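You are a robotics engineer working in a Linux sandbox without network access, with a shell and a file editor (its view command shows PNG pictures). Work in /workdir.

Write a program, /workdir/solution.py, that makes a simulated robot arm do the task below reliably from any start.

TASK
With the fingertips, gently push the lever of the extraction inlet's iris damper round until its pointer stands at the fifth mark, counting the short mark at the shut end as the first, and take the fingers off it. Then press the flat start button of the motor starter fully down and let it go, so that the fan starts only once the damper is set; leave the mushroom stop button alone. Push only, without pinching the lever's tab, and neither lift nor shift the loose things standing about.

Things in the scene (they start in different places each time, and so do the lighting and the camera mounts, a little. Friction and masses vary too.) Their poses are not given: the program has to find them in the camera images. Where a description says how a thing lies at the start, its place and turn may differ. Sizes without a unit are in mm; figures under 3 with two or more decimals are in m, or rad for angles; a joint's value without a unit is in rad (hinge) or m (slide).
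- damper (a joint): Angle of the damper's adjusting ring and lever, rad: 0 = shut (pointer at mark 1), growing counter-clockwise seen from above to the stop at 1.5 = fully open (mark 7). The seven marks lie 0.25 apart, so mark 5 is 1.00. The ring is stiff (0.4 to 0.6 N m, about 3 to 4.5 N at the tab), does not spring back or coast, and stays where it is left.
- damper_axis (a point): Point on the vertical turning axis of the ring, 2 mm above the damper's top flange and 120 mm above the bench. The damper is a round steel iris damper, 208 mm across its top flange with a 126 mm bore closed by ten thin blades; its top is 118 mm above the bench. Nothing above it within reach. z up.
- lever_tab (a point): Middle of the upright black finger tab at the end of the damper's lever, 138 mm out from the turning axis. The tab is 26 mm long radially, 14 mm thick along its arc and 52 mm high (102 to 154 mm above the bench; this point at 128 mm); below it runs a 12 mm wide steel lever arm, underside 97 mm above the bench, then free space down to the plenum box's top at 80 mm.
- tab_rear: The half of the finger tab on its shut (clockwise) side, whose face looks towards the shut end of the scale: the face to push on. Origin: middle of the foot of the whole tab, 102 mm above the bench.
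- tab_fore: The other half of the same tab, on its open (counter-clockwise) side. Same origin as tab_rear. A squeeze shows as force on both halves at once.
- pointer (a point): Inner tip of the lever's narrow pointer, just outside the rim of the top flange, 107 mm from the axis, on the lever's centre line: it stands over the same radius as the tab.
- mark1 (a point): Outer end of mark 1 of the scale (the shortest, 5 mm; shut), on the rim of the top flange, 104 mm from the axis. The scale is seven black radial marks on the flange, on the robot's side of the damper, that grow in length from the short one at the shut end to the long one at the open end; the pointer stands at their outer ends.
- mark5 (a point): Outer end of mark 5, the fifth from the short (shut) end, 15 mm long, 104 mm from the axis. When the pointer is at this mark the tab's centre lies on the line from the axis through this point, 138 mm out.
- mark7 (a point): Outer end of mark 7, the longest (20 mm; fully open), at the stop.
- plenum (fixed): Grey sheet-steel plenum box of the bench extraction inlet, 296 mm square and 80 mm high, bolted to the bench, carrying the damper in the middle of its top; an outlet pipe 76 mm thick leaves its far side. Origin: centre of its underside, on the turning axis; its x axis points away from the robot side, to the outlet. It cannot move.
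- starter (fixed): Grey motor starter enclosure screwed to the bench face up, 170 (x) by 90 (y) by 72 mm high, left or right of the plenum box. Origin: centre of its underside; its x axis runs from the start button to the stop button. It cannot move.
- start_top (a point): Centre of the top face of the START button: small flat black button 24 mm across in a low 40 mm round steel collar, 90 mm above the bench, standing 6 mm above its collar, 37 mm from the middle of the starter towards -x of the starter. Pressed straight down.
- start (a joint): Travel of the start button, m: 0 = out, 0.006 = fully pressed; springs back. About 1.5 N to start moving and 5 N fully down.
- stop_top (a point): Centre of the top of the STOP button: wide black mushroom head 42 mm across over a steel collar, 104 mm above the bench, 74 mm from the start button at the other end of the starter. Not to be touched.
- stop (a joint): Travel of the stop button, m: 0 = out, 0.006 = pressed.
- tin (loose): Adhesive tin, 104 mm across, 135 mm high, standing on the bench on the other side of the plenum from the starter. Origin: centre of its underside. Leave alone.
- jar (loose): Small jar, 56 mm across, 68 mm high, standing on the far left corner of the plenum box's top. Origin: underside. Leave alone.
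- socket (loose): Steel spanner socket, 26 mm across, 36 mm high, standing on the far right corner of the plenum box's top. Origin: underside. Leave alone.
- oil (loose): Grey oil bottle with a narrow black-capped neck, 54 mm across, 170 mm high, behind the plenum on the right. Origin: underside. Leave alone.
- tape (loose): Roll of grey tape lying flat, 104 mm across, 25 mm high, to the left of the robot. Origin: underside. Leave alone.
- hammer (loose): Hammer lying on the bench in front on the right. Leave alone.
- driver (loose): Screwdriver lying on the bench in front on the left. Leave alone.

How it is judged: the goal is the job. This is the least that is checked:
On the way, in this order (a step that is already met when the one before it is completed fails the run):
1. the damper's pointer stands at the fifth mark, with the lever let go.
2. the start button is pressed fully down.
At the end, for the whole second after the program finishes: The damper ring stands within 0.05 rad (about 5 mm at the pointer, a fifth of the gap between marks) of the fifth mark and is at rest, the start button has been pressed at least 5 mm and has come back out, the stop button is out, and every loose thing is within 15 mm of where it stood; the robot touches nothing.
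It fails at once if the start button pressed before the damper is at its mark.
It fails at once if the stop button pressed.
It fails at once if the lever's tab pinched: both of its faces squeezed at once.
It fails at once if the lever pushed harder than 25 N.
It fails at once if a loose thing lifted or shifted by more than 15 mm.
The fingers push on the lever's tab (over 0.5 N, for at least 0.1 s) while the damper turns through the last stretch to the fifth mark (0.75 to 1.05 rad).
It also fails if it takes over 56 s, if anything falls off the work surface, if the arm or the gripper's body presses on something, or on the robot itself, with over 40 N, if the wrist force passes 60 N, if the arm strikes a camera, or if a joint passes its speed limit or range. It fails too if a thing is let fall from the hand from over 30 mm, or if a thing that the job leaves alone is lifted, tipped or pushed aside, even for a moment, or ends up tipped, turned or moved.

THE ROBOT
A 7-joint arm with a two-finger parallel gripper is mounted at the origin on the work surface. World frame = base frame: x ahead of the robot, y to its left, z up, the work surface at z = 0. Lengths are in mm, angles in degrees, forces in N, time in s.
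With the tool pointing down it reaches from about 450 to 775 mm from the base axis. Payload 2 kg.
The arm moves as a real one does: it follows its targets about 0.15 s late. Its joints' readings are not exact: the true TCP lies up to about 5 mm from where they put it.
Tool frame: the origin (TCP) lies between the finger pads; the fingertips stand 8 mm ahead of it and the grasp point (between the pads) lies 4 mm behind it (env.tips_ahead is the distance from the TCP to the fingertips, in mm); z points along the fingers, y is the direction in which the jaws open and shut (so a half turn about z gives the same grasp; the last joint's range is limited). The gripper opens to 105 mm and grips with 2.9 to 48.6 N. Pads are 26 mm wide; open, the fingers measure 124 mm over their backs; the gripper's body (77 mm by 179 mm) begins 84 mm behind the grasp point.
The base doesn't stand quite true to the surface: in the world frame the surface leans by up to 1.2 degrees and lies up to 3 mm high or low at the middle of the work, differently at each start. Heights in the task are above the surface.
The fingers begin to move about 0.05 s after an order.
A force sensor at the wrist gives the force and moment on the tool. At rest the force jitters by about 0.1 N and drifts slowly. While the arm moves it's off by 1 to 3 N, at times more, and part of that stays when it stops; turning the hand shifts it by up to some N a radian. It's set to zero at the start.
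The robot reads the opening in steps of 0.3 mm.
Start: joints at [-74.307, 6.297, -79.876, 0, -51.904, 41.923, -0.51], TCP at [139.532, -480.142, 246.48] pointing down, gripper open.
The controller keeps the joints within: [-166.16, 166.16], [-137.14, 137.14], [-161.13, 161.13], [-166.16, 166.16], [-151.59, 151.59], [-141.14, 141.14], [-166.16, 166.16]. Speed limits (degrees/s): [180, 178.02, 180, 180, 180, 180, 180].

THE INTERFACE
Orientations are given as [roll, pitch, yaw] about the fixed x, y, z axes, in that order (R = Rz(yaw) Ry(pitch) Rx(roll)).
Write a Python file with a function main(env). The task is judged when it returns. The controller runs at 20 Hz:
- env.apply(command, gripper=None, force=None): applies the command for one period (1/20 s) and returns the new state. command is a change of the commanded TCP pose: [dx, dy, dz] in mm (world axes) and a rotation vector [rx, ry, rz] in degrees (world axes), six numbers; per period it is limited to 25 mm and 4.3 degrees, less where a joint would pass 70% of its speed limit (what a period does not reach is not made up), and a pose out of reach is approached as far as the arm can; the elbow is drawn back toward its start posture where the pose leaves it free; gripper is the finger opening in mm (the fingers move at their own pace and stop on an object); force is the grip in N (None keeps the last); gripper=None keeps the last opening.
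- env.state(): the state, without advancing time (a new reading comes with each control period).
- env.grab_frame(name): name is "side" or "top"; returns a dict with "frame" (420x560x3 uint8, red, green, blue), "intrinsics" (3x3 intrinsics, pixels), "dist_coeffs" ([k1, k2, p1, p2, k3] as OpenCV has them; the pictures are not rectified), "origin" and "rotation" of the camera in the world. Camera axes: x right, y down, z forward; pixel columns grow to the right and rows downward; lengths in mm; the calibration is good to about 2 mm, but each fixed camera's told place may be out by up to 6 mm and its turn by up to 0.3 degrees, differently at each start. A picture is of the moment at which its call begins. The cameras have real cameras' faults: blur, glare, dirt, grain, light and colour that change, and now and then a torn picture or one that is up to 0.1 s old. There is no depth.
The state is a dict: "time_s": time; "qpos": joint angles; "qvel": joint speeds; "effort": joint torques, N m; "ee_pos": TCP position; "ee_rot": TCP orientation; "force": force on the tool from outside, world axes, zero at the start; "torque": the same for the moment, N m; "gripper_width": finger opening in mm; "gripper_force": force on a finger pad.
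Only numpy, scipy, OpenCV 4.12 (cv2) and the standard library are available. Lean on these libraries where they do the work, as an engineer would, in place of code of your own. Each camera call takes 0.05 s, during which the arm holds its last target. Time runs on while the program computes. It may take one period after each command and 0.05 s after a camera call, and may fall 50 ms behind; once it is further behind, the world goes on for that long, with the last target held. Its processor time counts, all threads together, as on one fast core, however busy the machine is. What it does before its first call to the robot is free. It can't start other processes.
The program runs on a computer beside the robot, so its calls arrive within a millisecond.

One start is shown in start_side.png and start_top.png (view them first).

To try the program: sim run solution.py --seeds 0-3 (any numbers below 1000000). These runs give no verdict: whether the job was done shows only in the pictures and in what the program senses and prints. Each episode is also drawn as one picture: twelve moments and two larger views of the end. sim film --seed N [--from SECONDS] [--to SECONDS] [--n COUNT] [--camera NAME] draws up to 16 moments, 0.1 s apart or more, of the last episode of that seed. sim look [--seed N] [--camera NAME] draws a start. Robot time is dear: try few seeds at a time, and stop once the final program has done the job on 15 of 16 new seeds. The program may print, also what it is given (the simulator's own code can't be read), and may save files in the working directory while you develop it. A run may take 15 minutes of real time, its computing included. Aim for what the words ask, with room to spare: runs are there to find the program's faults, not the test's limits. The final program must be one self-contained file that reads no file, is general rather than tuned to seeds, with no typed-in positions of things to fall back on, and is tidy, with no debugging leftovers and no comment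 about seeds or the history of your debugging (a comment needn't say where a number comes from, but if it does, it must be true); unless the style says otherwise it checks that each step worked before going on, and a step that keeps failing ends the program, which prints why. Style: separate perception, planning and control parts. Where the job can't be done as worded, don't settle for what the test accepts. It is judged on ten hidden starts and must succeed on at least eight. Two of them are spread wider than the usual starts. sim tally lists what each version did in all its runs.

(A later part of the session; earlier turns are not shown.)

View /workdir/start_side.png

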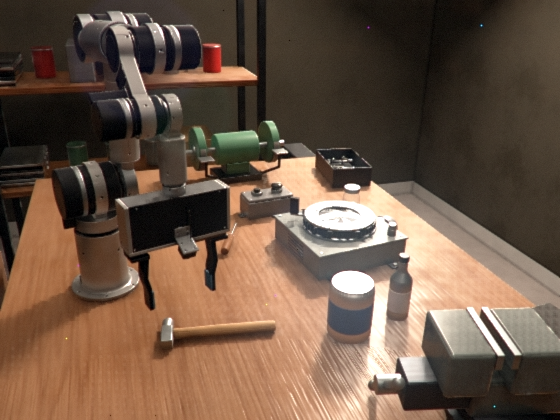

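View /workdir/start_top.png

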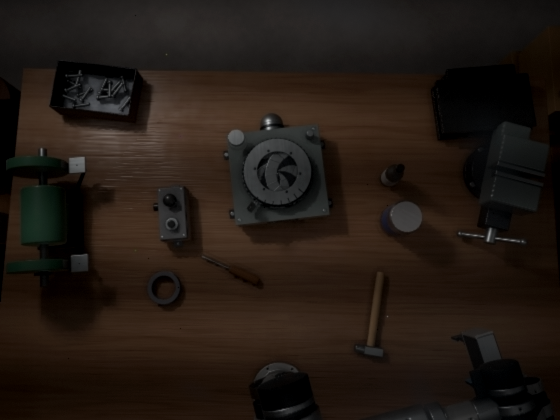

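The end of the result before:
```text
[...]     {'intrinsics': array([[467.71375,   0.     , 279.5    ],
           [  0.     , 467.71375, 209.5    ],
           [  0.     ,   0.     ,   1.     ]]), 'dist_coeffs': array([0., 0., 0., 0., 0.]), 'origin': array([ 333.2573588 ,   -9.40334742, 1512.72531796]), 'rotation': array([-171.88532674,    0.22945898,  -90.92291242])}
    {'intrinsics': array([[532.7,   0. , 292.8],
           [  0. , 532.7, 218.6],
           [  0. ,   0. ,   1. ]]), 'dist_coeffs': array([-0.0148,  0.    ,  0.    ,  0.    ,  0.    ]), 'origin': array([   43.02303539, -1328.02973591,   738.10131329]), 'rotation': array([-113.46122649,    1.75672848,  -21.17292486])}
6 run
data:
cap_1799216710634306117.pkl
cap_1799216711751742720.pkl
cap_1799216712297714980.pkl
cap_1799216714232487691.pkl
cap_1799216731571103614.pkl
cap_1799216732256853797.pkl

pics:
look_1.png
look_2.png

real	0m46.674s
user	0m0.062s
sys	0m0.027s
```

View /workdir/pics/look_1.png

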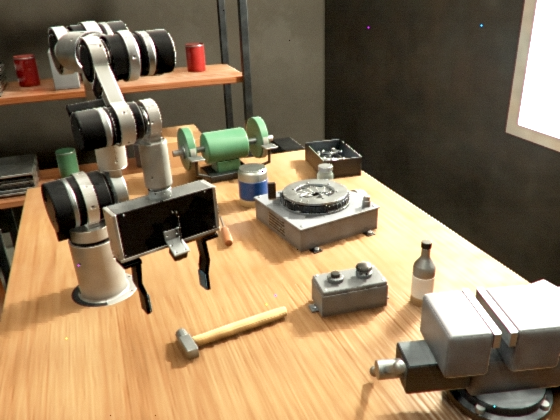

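```bash
cd /workdir; cat > v.py <<'E'
import glob,pickle,cv2,numpy as np
fs=sorted(glob.glob('data/cap*.pkl'))
T=[];S=[]
for f in fs:
    d=pickle.load(open(f,'rb'))
    fr=np.array([x['frame'] for x in d['top']]).astype(np.float32)
    print(d['top'][0]['origin'],fr.mean((1,2,3)).round(1),np.abs(fr-np.median(fr,0)).mean((1,2,3)).round(1))
    m=np.median(fr,0)[...,::-1]
    m=m*min(3,110/m[100:300,100:450].mean())
    T.append(cv2.resize(np.clip(m[90:290,100:460],0,255).astype(np.uint8),None,fx=2.7,fy=2.7,interpolation=cv2.INTER_CUBIC))
    S.append(d['side'][0]['frame'][...,::-1])
cv2.imwrite('z.png',cv2.vconcat([cv2.hconcat(T[i:i+2]) for i in(0,2,4)]))
cv2.imwrite('z2.png',cv2.vconcat([cv2.hconcat(S[i:i+3]) for i in(0,3)]))
E
python3 v.py
```

View /workdir/z.png

View /workdir/z2.png

```text
[3.28799264e+02 5.22439627e-01 1.52654045e+03] [81.6 72.3 77.  76.7 77.1 84.5 72.2 76.9 77.2 72.5] [5.7 4.9 3.1 3.1 3.1 8.2 4.9 3.  3.3 4.7]
[ 316.91685431   -3.86801228 1522.18416101] [127.  127.  104.5 140.5 144.9 127.  110.  120.5 127.  124.1] [ 1.2  1.2 21.6 14.3 18.8  1.3 16.2  5.7  1.3  2.4]
[ 347.99391629    6.42973401 1525.66368246] [56.7 61.4 58.8 60.3 54.2 61.2 80.4 61.4 61.4 61.4] [ 4.3  0.4  2.2  0.8  6.8  0.3 19.4  0.5  0.5  0.5]
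[ 340.77078221  -22.55604065 1503.93494136] [132.8 132.8 122.4 132.8 129.2 132.8 124.4 121.1 131.3 118. ] [ 2.6  2.6  7.9  2.6  1.   2.6  5.8  9.1  1.  12.3]
[ 341.76511991   -2.95061032 1531.25268669] [103.9  97.8 128.1 104.1  90.6 116.5  89.3 104.5 104.8 101.1] [ 2.8  4.9 25.4  2.6 12.1 13.8 13.4  4.4  3.2  4.3]
[ 333.2573588    -9.40334742 1512.72531796] [142.5 126.7 126.7 125.8 105.9 126.7 126.7 126.7 126.7 126.7] [15.8  0.2  0.2  0.8 20.7  0.2  0.2  0.2  0.2  0.2]
```

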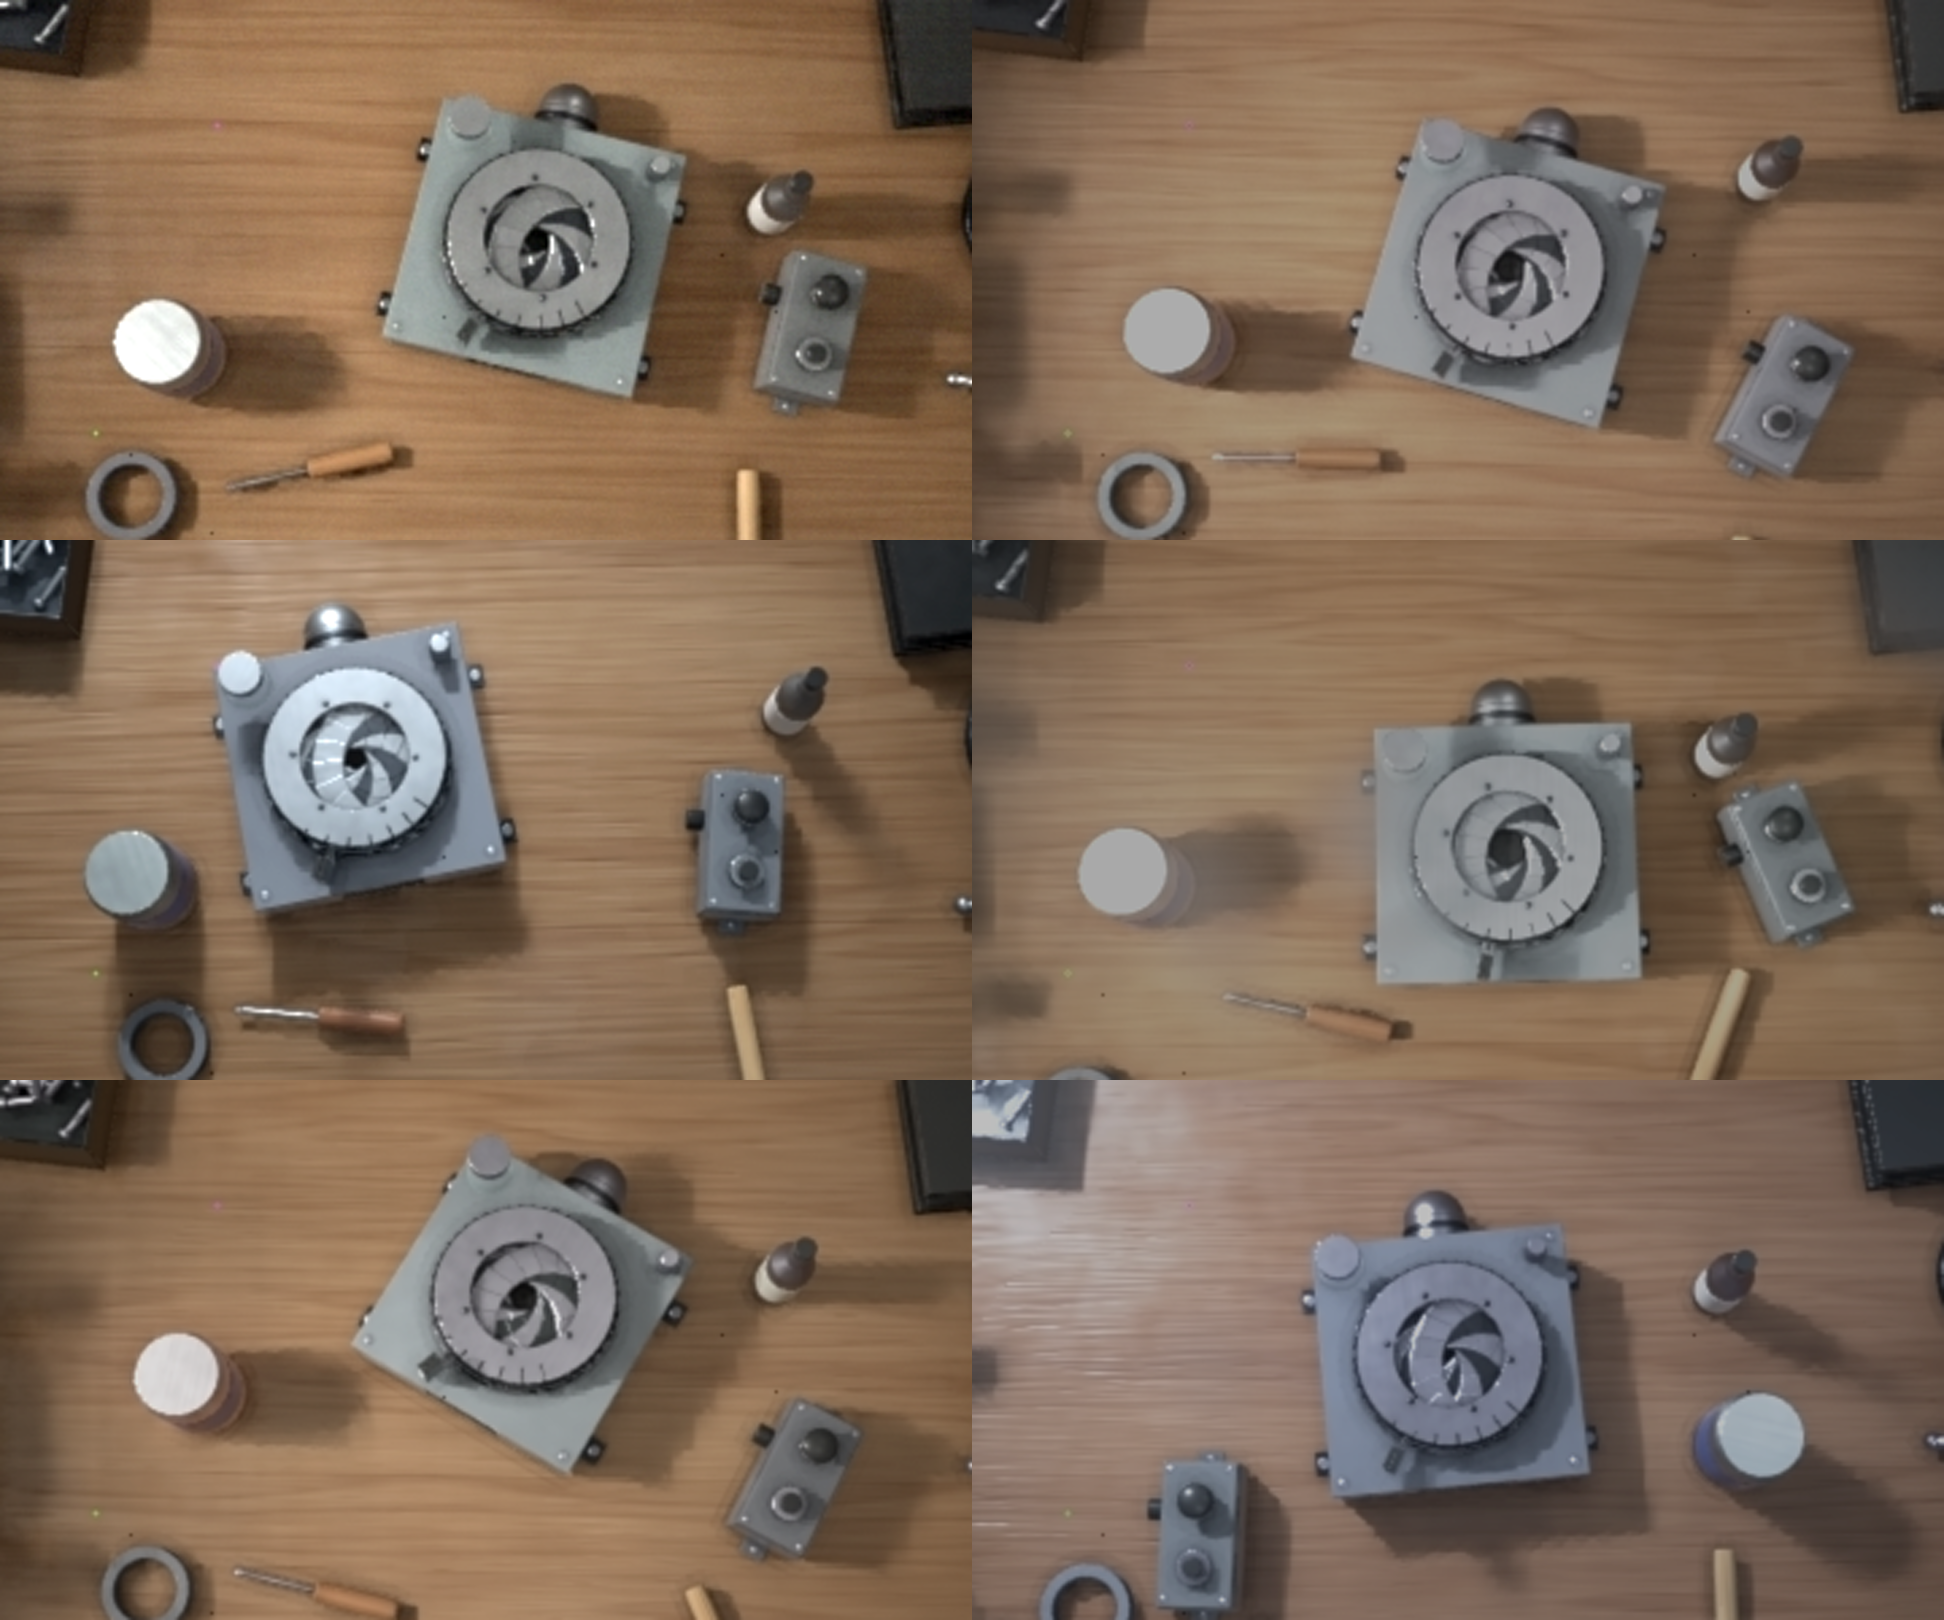

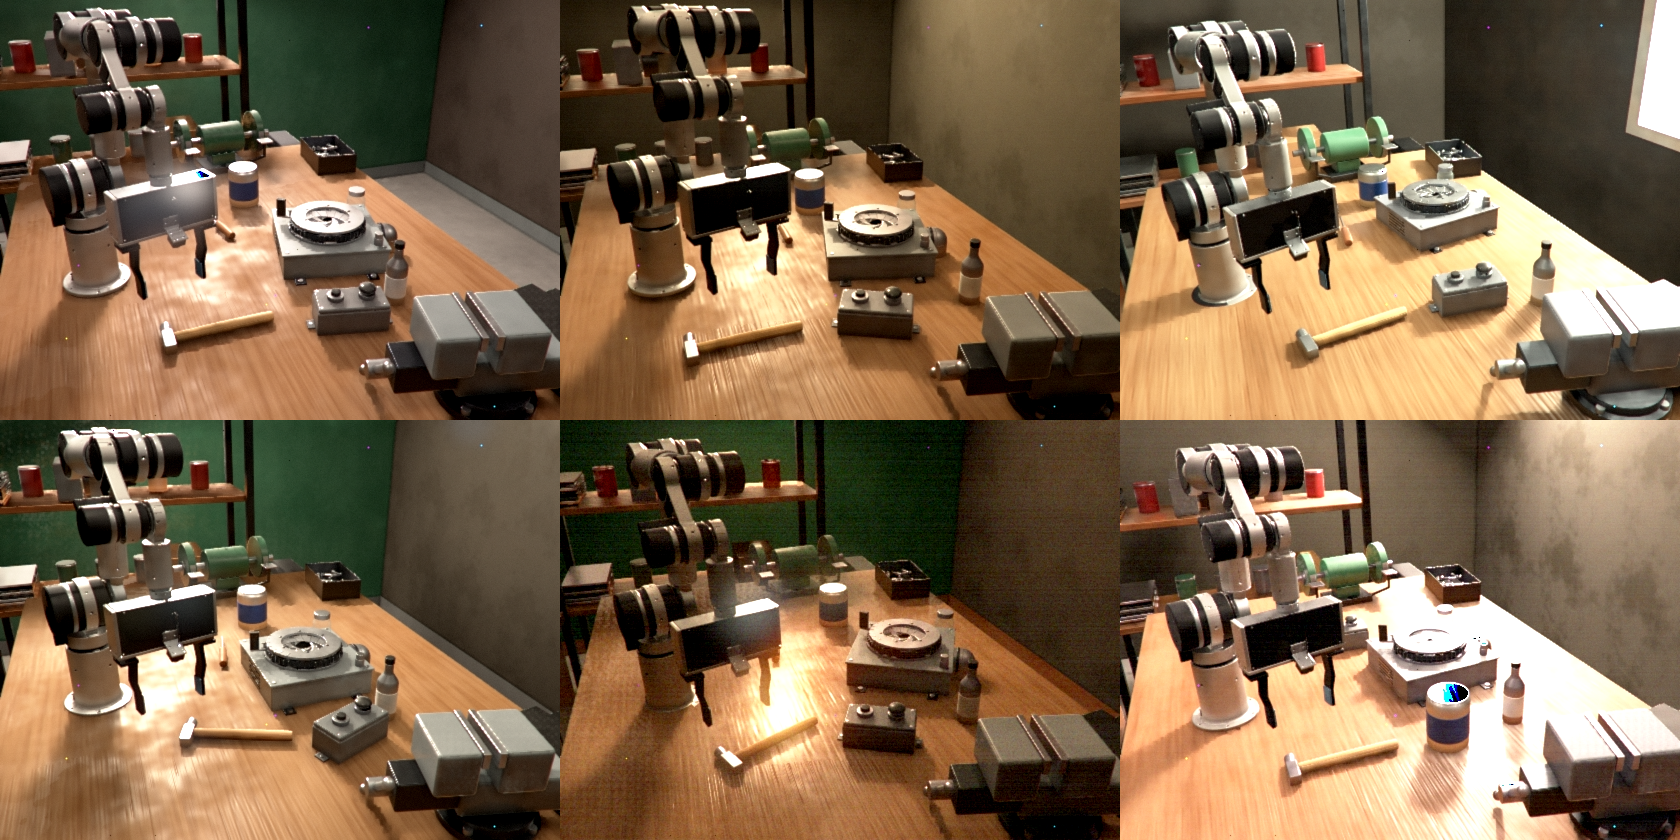

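```bash
cd /workdir; cat > ex.py <<'E'
import numpy as np, pickle, time
from scipy.spatial.transform import Rotation as Rot
def main(env):
    s=env.state(); P=[s['ee_pos'].copy(),Rot.from_euler('xyz',s['ee_rot'],degrees=True)]
    out=[]
    def mv(p,R,g=None):
        d=np.array(p)-P[0]; r=(R*P[1].inv()).as_rotvec(degrees=True)
        n=int(max(np.linalg.norm(d)/12,np.linalg.norm(r)/2,8))
        u=np.linspace(0,1,n+1);u=u*u*(3-2*u)
        for k in np.diff(u): env.apply(np.r_[d*k,r*k],gripper=g)
        for _ in range(10): s=env.apply(np.zeros(6),gripper=g)
        P[:]=np.array(p,float),R
        print(s['time_s'],(s['ee_pos']-p).round(1),s['ee_rot'].round(1),s['qpos'].round(0),s['force'].round(1),s['gripper_width'])
        out.append({'state':s,'top':[env.grab_frame('top') for _ in range(3)],'side':[env.grab_frame('side') for _ in range(3)]})
    D=lambda yaw:Rot.from_euler('xyz',[180,0,yaw],degrees=True)
    mv([330,-400,300],D(130),0)
    mv([480,-150,280],D(180),0)
    mv([480,-150,280],D(90),0)
    mv([480,-100,260],Rot.from_euler('x',45,degrees=True)*D(90),0)
    mv([480,-100,260],Rot.from_euler('x',45,degrees=True)*D(90),60)
    mv([560,-150,260],Rot.from_euler('y',-45,degrees=True)*D(180),60)
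    mv([560,-150,260],Rot.from_euler('y',-45,degrees=True)*D(180),0)
    mv([500,0,220],D(180),0)
    pickle.dump(out,open('/workdir/data/ex.pkl','wb'))
E
sim run ex.py --seeds 1
cat > v2.py <<'E'
import pickle,cv2,numpy as np
o=pickle.load(open('data/ex.pkl','rb'))
T=[];S=[]
for d in o:
    m=np.median([x['frame'] for x in d['top']],0)[...,::-1]
    T.append(cv2.resize(np.clip(m[130:370,200:440]*1.8,0,255).astype(np.uint8),None,fx=2,fy=2,interpolation=cv2.INTER_CUBIC))
    m=np.median([x['frame'] for x in d['side']],0)[...,::-1]
    S.append(cv2.resize(m[60:300,180:420].astype(np.uint8),None,fx=2,fy=2,interpolation=cv2.INTER_CUBIC))
cv2.imwrite('z.png',cv2.vconcat([cv2.hconcat(X[i:i+4]) for X in(T,S) for i in(0,4)]))
E
python3 v2.py
```

View /workdir/z.png

```text
seed 1: ran (18.05 s)
  peaks (forces smoothed over 0.04 s; joint_speed as a share of its limit): {'wrist_N': 1.24, 'joint_speed': 0.39}
  printed:
    1.35 [-1.1 -0.5  0.5] [180.    0.  129.9] [-51.   9. -70.   0. -53.  48.  -1.] [ 0.1 -0.1  0.2] 0.5599999999999999
    3.4 [-0.4 -0.5  0.7] [-180.    0.  180.] [-18.   6. -75.   0. -53.  45. -18.] [0.2 1.2 0.4] 0.5599999999999999
    6.45 [0.8 0.2 0.6] [179.9   0.   90. ] [-18.   6. -75.   0. -53.  45.  72.] [-0.4 -0.1 -0.1] 0.5599999999999999
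    8.35 [ 0.9 -0.7  1.5] [179.8 -44.7  90.2] [-40.  22. -72.  36. -57.  57.  56.] [-0.1 -0.3 -0.6] 0.5599999999999999
    9.55 [-0.1 -0.2  0.6] [-180.   -44.9   90. ] [-40.  22. -72.  36. -57.  57.  56.] [-0.  -0.1 -0.7] 59.919999999999995
    13.35 [ 0.1 -0.1  0.7] [-179.9   45.1 -179.9] [ -30.  -16. -114.   30.  -37.    8.  -45.] [-0.1  1.3  0.5] 59.919999999999995
    14.55 [ 0.1 -0.6  0.7] [-180.    45.1 -180. ] [ -30.  -16. -114.   30.  -37.    9.  -45.] [-0.4  1.2  0.3] 0.5599999999999999
    16.45 [-0.  -0.5  1. ] [180.    0.2 179.9] [ -1.   7. -83.   0. -51.  39.  -1.] [0.5 0.9 0. ] 0.5599999999999999
seed 1 drawn, picture: /workdir/pics/film_7_1.png
1 run
```

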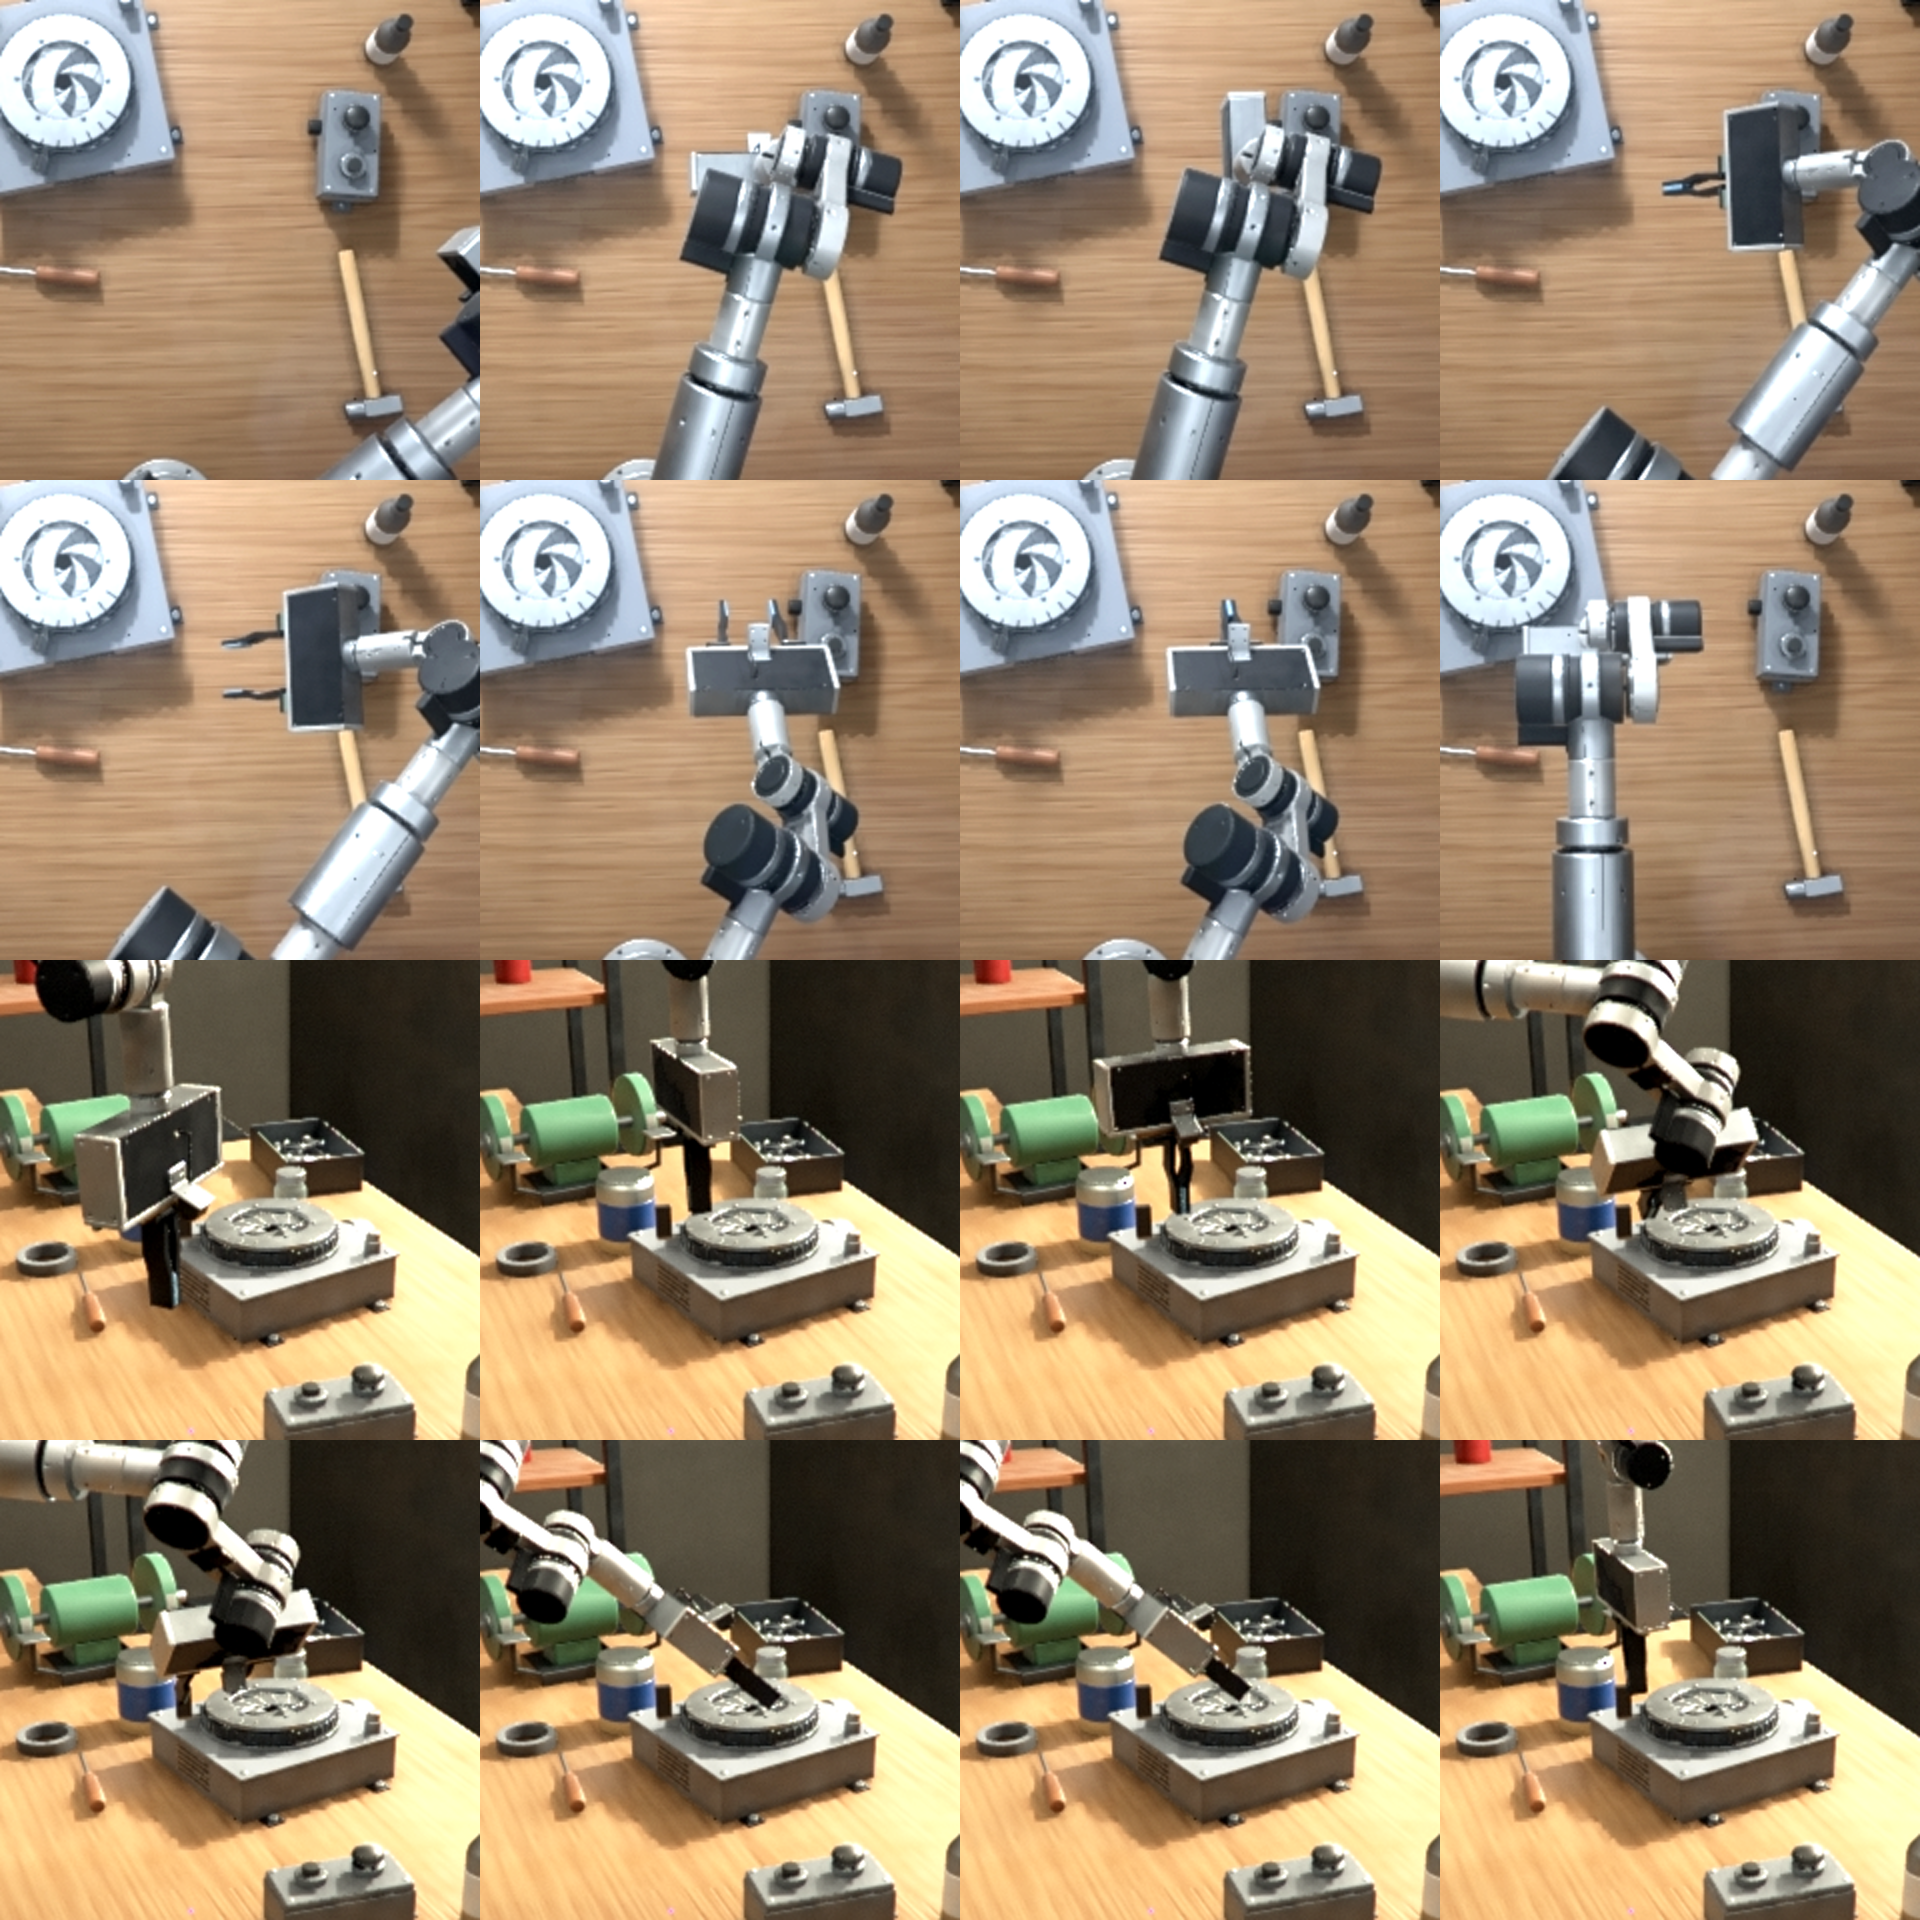

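```bash
cd /workdir; time (for s in $(seq 100 147); do sim look --seed $s --camera top >/dev/null; done); python3 -c "
import cv2,numpy as np
T=[cv2.imread('pics/look_%d.png'%s) for s in range(100,148)];print(T[0].shape)
T=[t[100:290,120:440] for t in T]
cv2.imwrite('z.png',cv2.vconcat([cv2.hconcat(T[i:i+6]) for i in range(0,48,6)]))"
```

View /workdir/z.png

```text

real	3m22.373s
user	0m2.207s
sys	0m0.830s
[ WARN:0@0.021] global loadsave.cpp:275 findDecoder imread_('pics/look_100.png'): can't open/read file: check file path/integrity
[ WARN:0@0.021] global loadsave.cpp:275 findDecoder imread_('pics/look_101.png'): can't open/read file: check file path/integrity
[ WARN:0@0.021] global loadsave.cpp:275 findDecoder imread_('pics/look_102.png'): can't open/read file: check file path/integrity
[ WARN:0@0.021] global loadsave.cpp:275 findDecoder imread_('pics/look_103.png'): can't open/read file: check file path/integrity
[ WARN:0@0.021] global loadsave.cpp:275 findDecoder imread_('pics/look_104.png'): can't open/read file: check file path/integrity
[ WARN:0@0.021] global loadsave.cpp:275 findDecoder imread_('pics/look_105.png'): can't open/read file: check file path/integrity
[ WARN:0@0.021] global loadsave.cpp:275 findDecoder imread_('pics/look_106.png'): can't open/read file: check file path/integrity
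[ WARN:0@0.021] global loadsave.cpp:275 findDecoder imread_('pics/look_107.png'): can't open/read file: check file path/integrity
[ WARN:0@0.021] global loadsave.cpp:275 findDecoder imread_('pics/look_108.png'): can't open/read file: check file path/integrity
[ WARN:0@0.021] global loadsave.cpp:275 findDecoder imread_('pics/look_109.png'): can't open/read file: check file path/integrity
[ WARN:0@0.021] global loadsave.cpp:275 findDecoder imread_('pics/look_110.png'): can't open/read file: check file path/integrity
[ WARN:0@0.021] global loadsave.cpp:275 findDecoder imread_('pics/look_111.png'): can't open/read file: check file path/integrity
[ WARN:0@0.021] global loadsave.cpp:275 findDecoder imread_('pics/look_112.png'): can't open/read file: check file path/integrity
[ WARN:0@0.021] global loadsave.cpp:275 findDecoder imread_('pics/look_113.png'): can't open/read file: check file path/integrity
[ WARN:0@0.021] global loadsave.cpp:275 findDecoder imread_('pics/look_114.png'): can't open/read file: check file path/integrity
[ WARN:0@0.021] global loadsave.cpp:275 findDecoder imread_('pics/look_115.png'): can't open/read file: check file path/integrity
[ WARN:0@0.021] global loadsave.cpp:275 findDecoder imread_('pics/look_116.png'): can't open/read file: check file path/integrity
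[ WARN:0@0.021] global loadsave.cpp:275 findDecoder imread_('pics/look_117.png'): can't open/read file: check file path/integrity
[ WARN:0@0.021] global loadsave.cpp:275 findDecoder imread_('pics/look_118.png'): can't open/read file: check file path/integrity
[ WARN:0@0.021] global loadsave.cpp:275 findDecoder imread_('pics/look_119.png'): can't open/read file: check file path/integrity
[ WARN:0@0.021] global loadsave.cpp:275 findDecoder imread_('pics/look_120.png'): can't open/read file: check file path/integrity
[ WARN:0@0.021] global loadsave.cpp:275 findDecoder imread_('pics/look_121.png'): can't open/read file: check file path/integrity
[ WARN:0@0.021] global loadsave.cpp:275 findDecoder imread_('pics/look_122.png'): can't open/read file: check file path/integrity
[ WARN:0@0.021] global loadsave.cpp:275 findDecoder imread_('pics/look_123.png'): can't open/read file: check file path/integrity
[ WARN:0@0.021] global loadsave.cpp:275 findDecoder imread_('pics/look_124.png'): can't open/read file: check file path/integrity
[ WARN:0@0.021] global loadsave.cpp:275 findDecoder imread_('pics/look_125.png'): can't open/read file: check file path/integrity
[ WARN:0@0.021] global loadsave.cpp:275 findDecoder imread_('pics/look_126.png'): can't open/read file: check file path/integrity
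[ WARN:0@0.021] global loadsave.cpp:275 findDecoder imread_('pics/look_127.png'): can't open/read file: check file path/integrity
[ WARN:0@0.021] global loadsave.cpp:275 findDecoder imread_('pics/look_128.png'): can't open/read file: check file path/integrity
[ WARN:0@0.021] global loadsave.cpp:275 findDecoder imread_('pics/look_129.png'): can't open/read file: check file path/integrity
[ WARN:0@0.021] global loadsave.cpp:275 findDecoder imread_('pics/look_130.png'): can't open/read file: check file path/integrity
[ WARN:0@0.021] global loadsave.cpp:275 findDecoder imread_('pics/look_131.png'): can't open/read file: check file path/integrity
[ WARN:0@0.021] global loadsave.cpp:275 findDecoder imread_('pics/look_132.png'): can't open/read file: check file path/integrity
[ WARN:0@0.021] global loadsave.cpp:275 findDecoder imread_('pics/look_133.png'): can't open/read file: check file path/integrity
[ WARN:0@0.021] global loadsave.cpp:275 findDecoder imread_('pics/look_134.png'): can't open/read file: check file path/integrity
[ WARN:0@0.021] global loadsave.cpp:275 findDecoder imread_('pics/look_135.png'): can't open/read file: check file path/integrity
[ WARN:0@0.021] global loadsave.cpp:275 findDecoder imread_('pics/look_136.png'): can't open/read file: check file path/integrity
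[ WARN:0@0.021] global loadsave.cpp:275 findDecoder imread_('pics/look_137.png'): can't open/read file: check file path/integrity
[ WARN:0@0.021] global loadsave.cpp:275 findDecoder imread_('pics/look_138.png'): can't open/read file: check file path/integrity
[ WARN:0@0.021] global loadsave.cpp:275 findDecoder imread_('pics/look_139.png'): can't open/read file: check file path/integrity
[ WARN:0@0.021] global loadsave.cpp:275 findDecoder imread_('pics/look_140.png'): can't open/read file: check file path/integrity
[ WARN:0@0.021] global loadsave.cpp:275 findDecoder imread_('pics/look_141.png'): can't open/read file: check file path/integrity
[ WARN:0@0.021] global loadsave.cpp:275 findDecoder imread_('pics/look_142.png'): can't open/read file: check file path/integrity
[ WARN:0@0.021] global loadsave.cpp:275 findDecoder imread_('pics/look_143.png'): can't open/read file: check file path/integrity
[ WARN:0@0.021] global loadsave.cpp:275 findDecoder imread_('pics/look_144.png'): can't open/read file: check file path/integrity
[ WARN:0@0.021] global loadsave.cpp:275 findDecoder imread_('pics/look_145.png'): can't open/read file: check file path/integrity
[ WARN:0@0.021] global loadsave.cpp:275 findDecoder imread_('pics/look_146.png'): can't open/read file: check file path/integrity
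[ WARN:0@0.021] global loadsave.cpp:275 findDecoder imread_('pics/look_147.png'): can't open/read file: check file path/integrity
Traceback (most recent call last):
  File "<string>", line 3, in <module>
    T=[cv2.imread('pics/look_%d.png'%s) for s in range(100,148)];print(T[0].shape)
                                                                       ^^^^^^^^^^
AttributeError: 'NoneType' object has no attribute 'shape'
```

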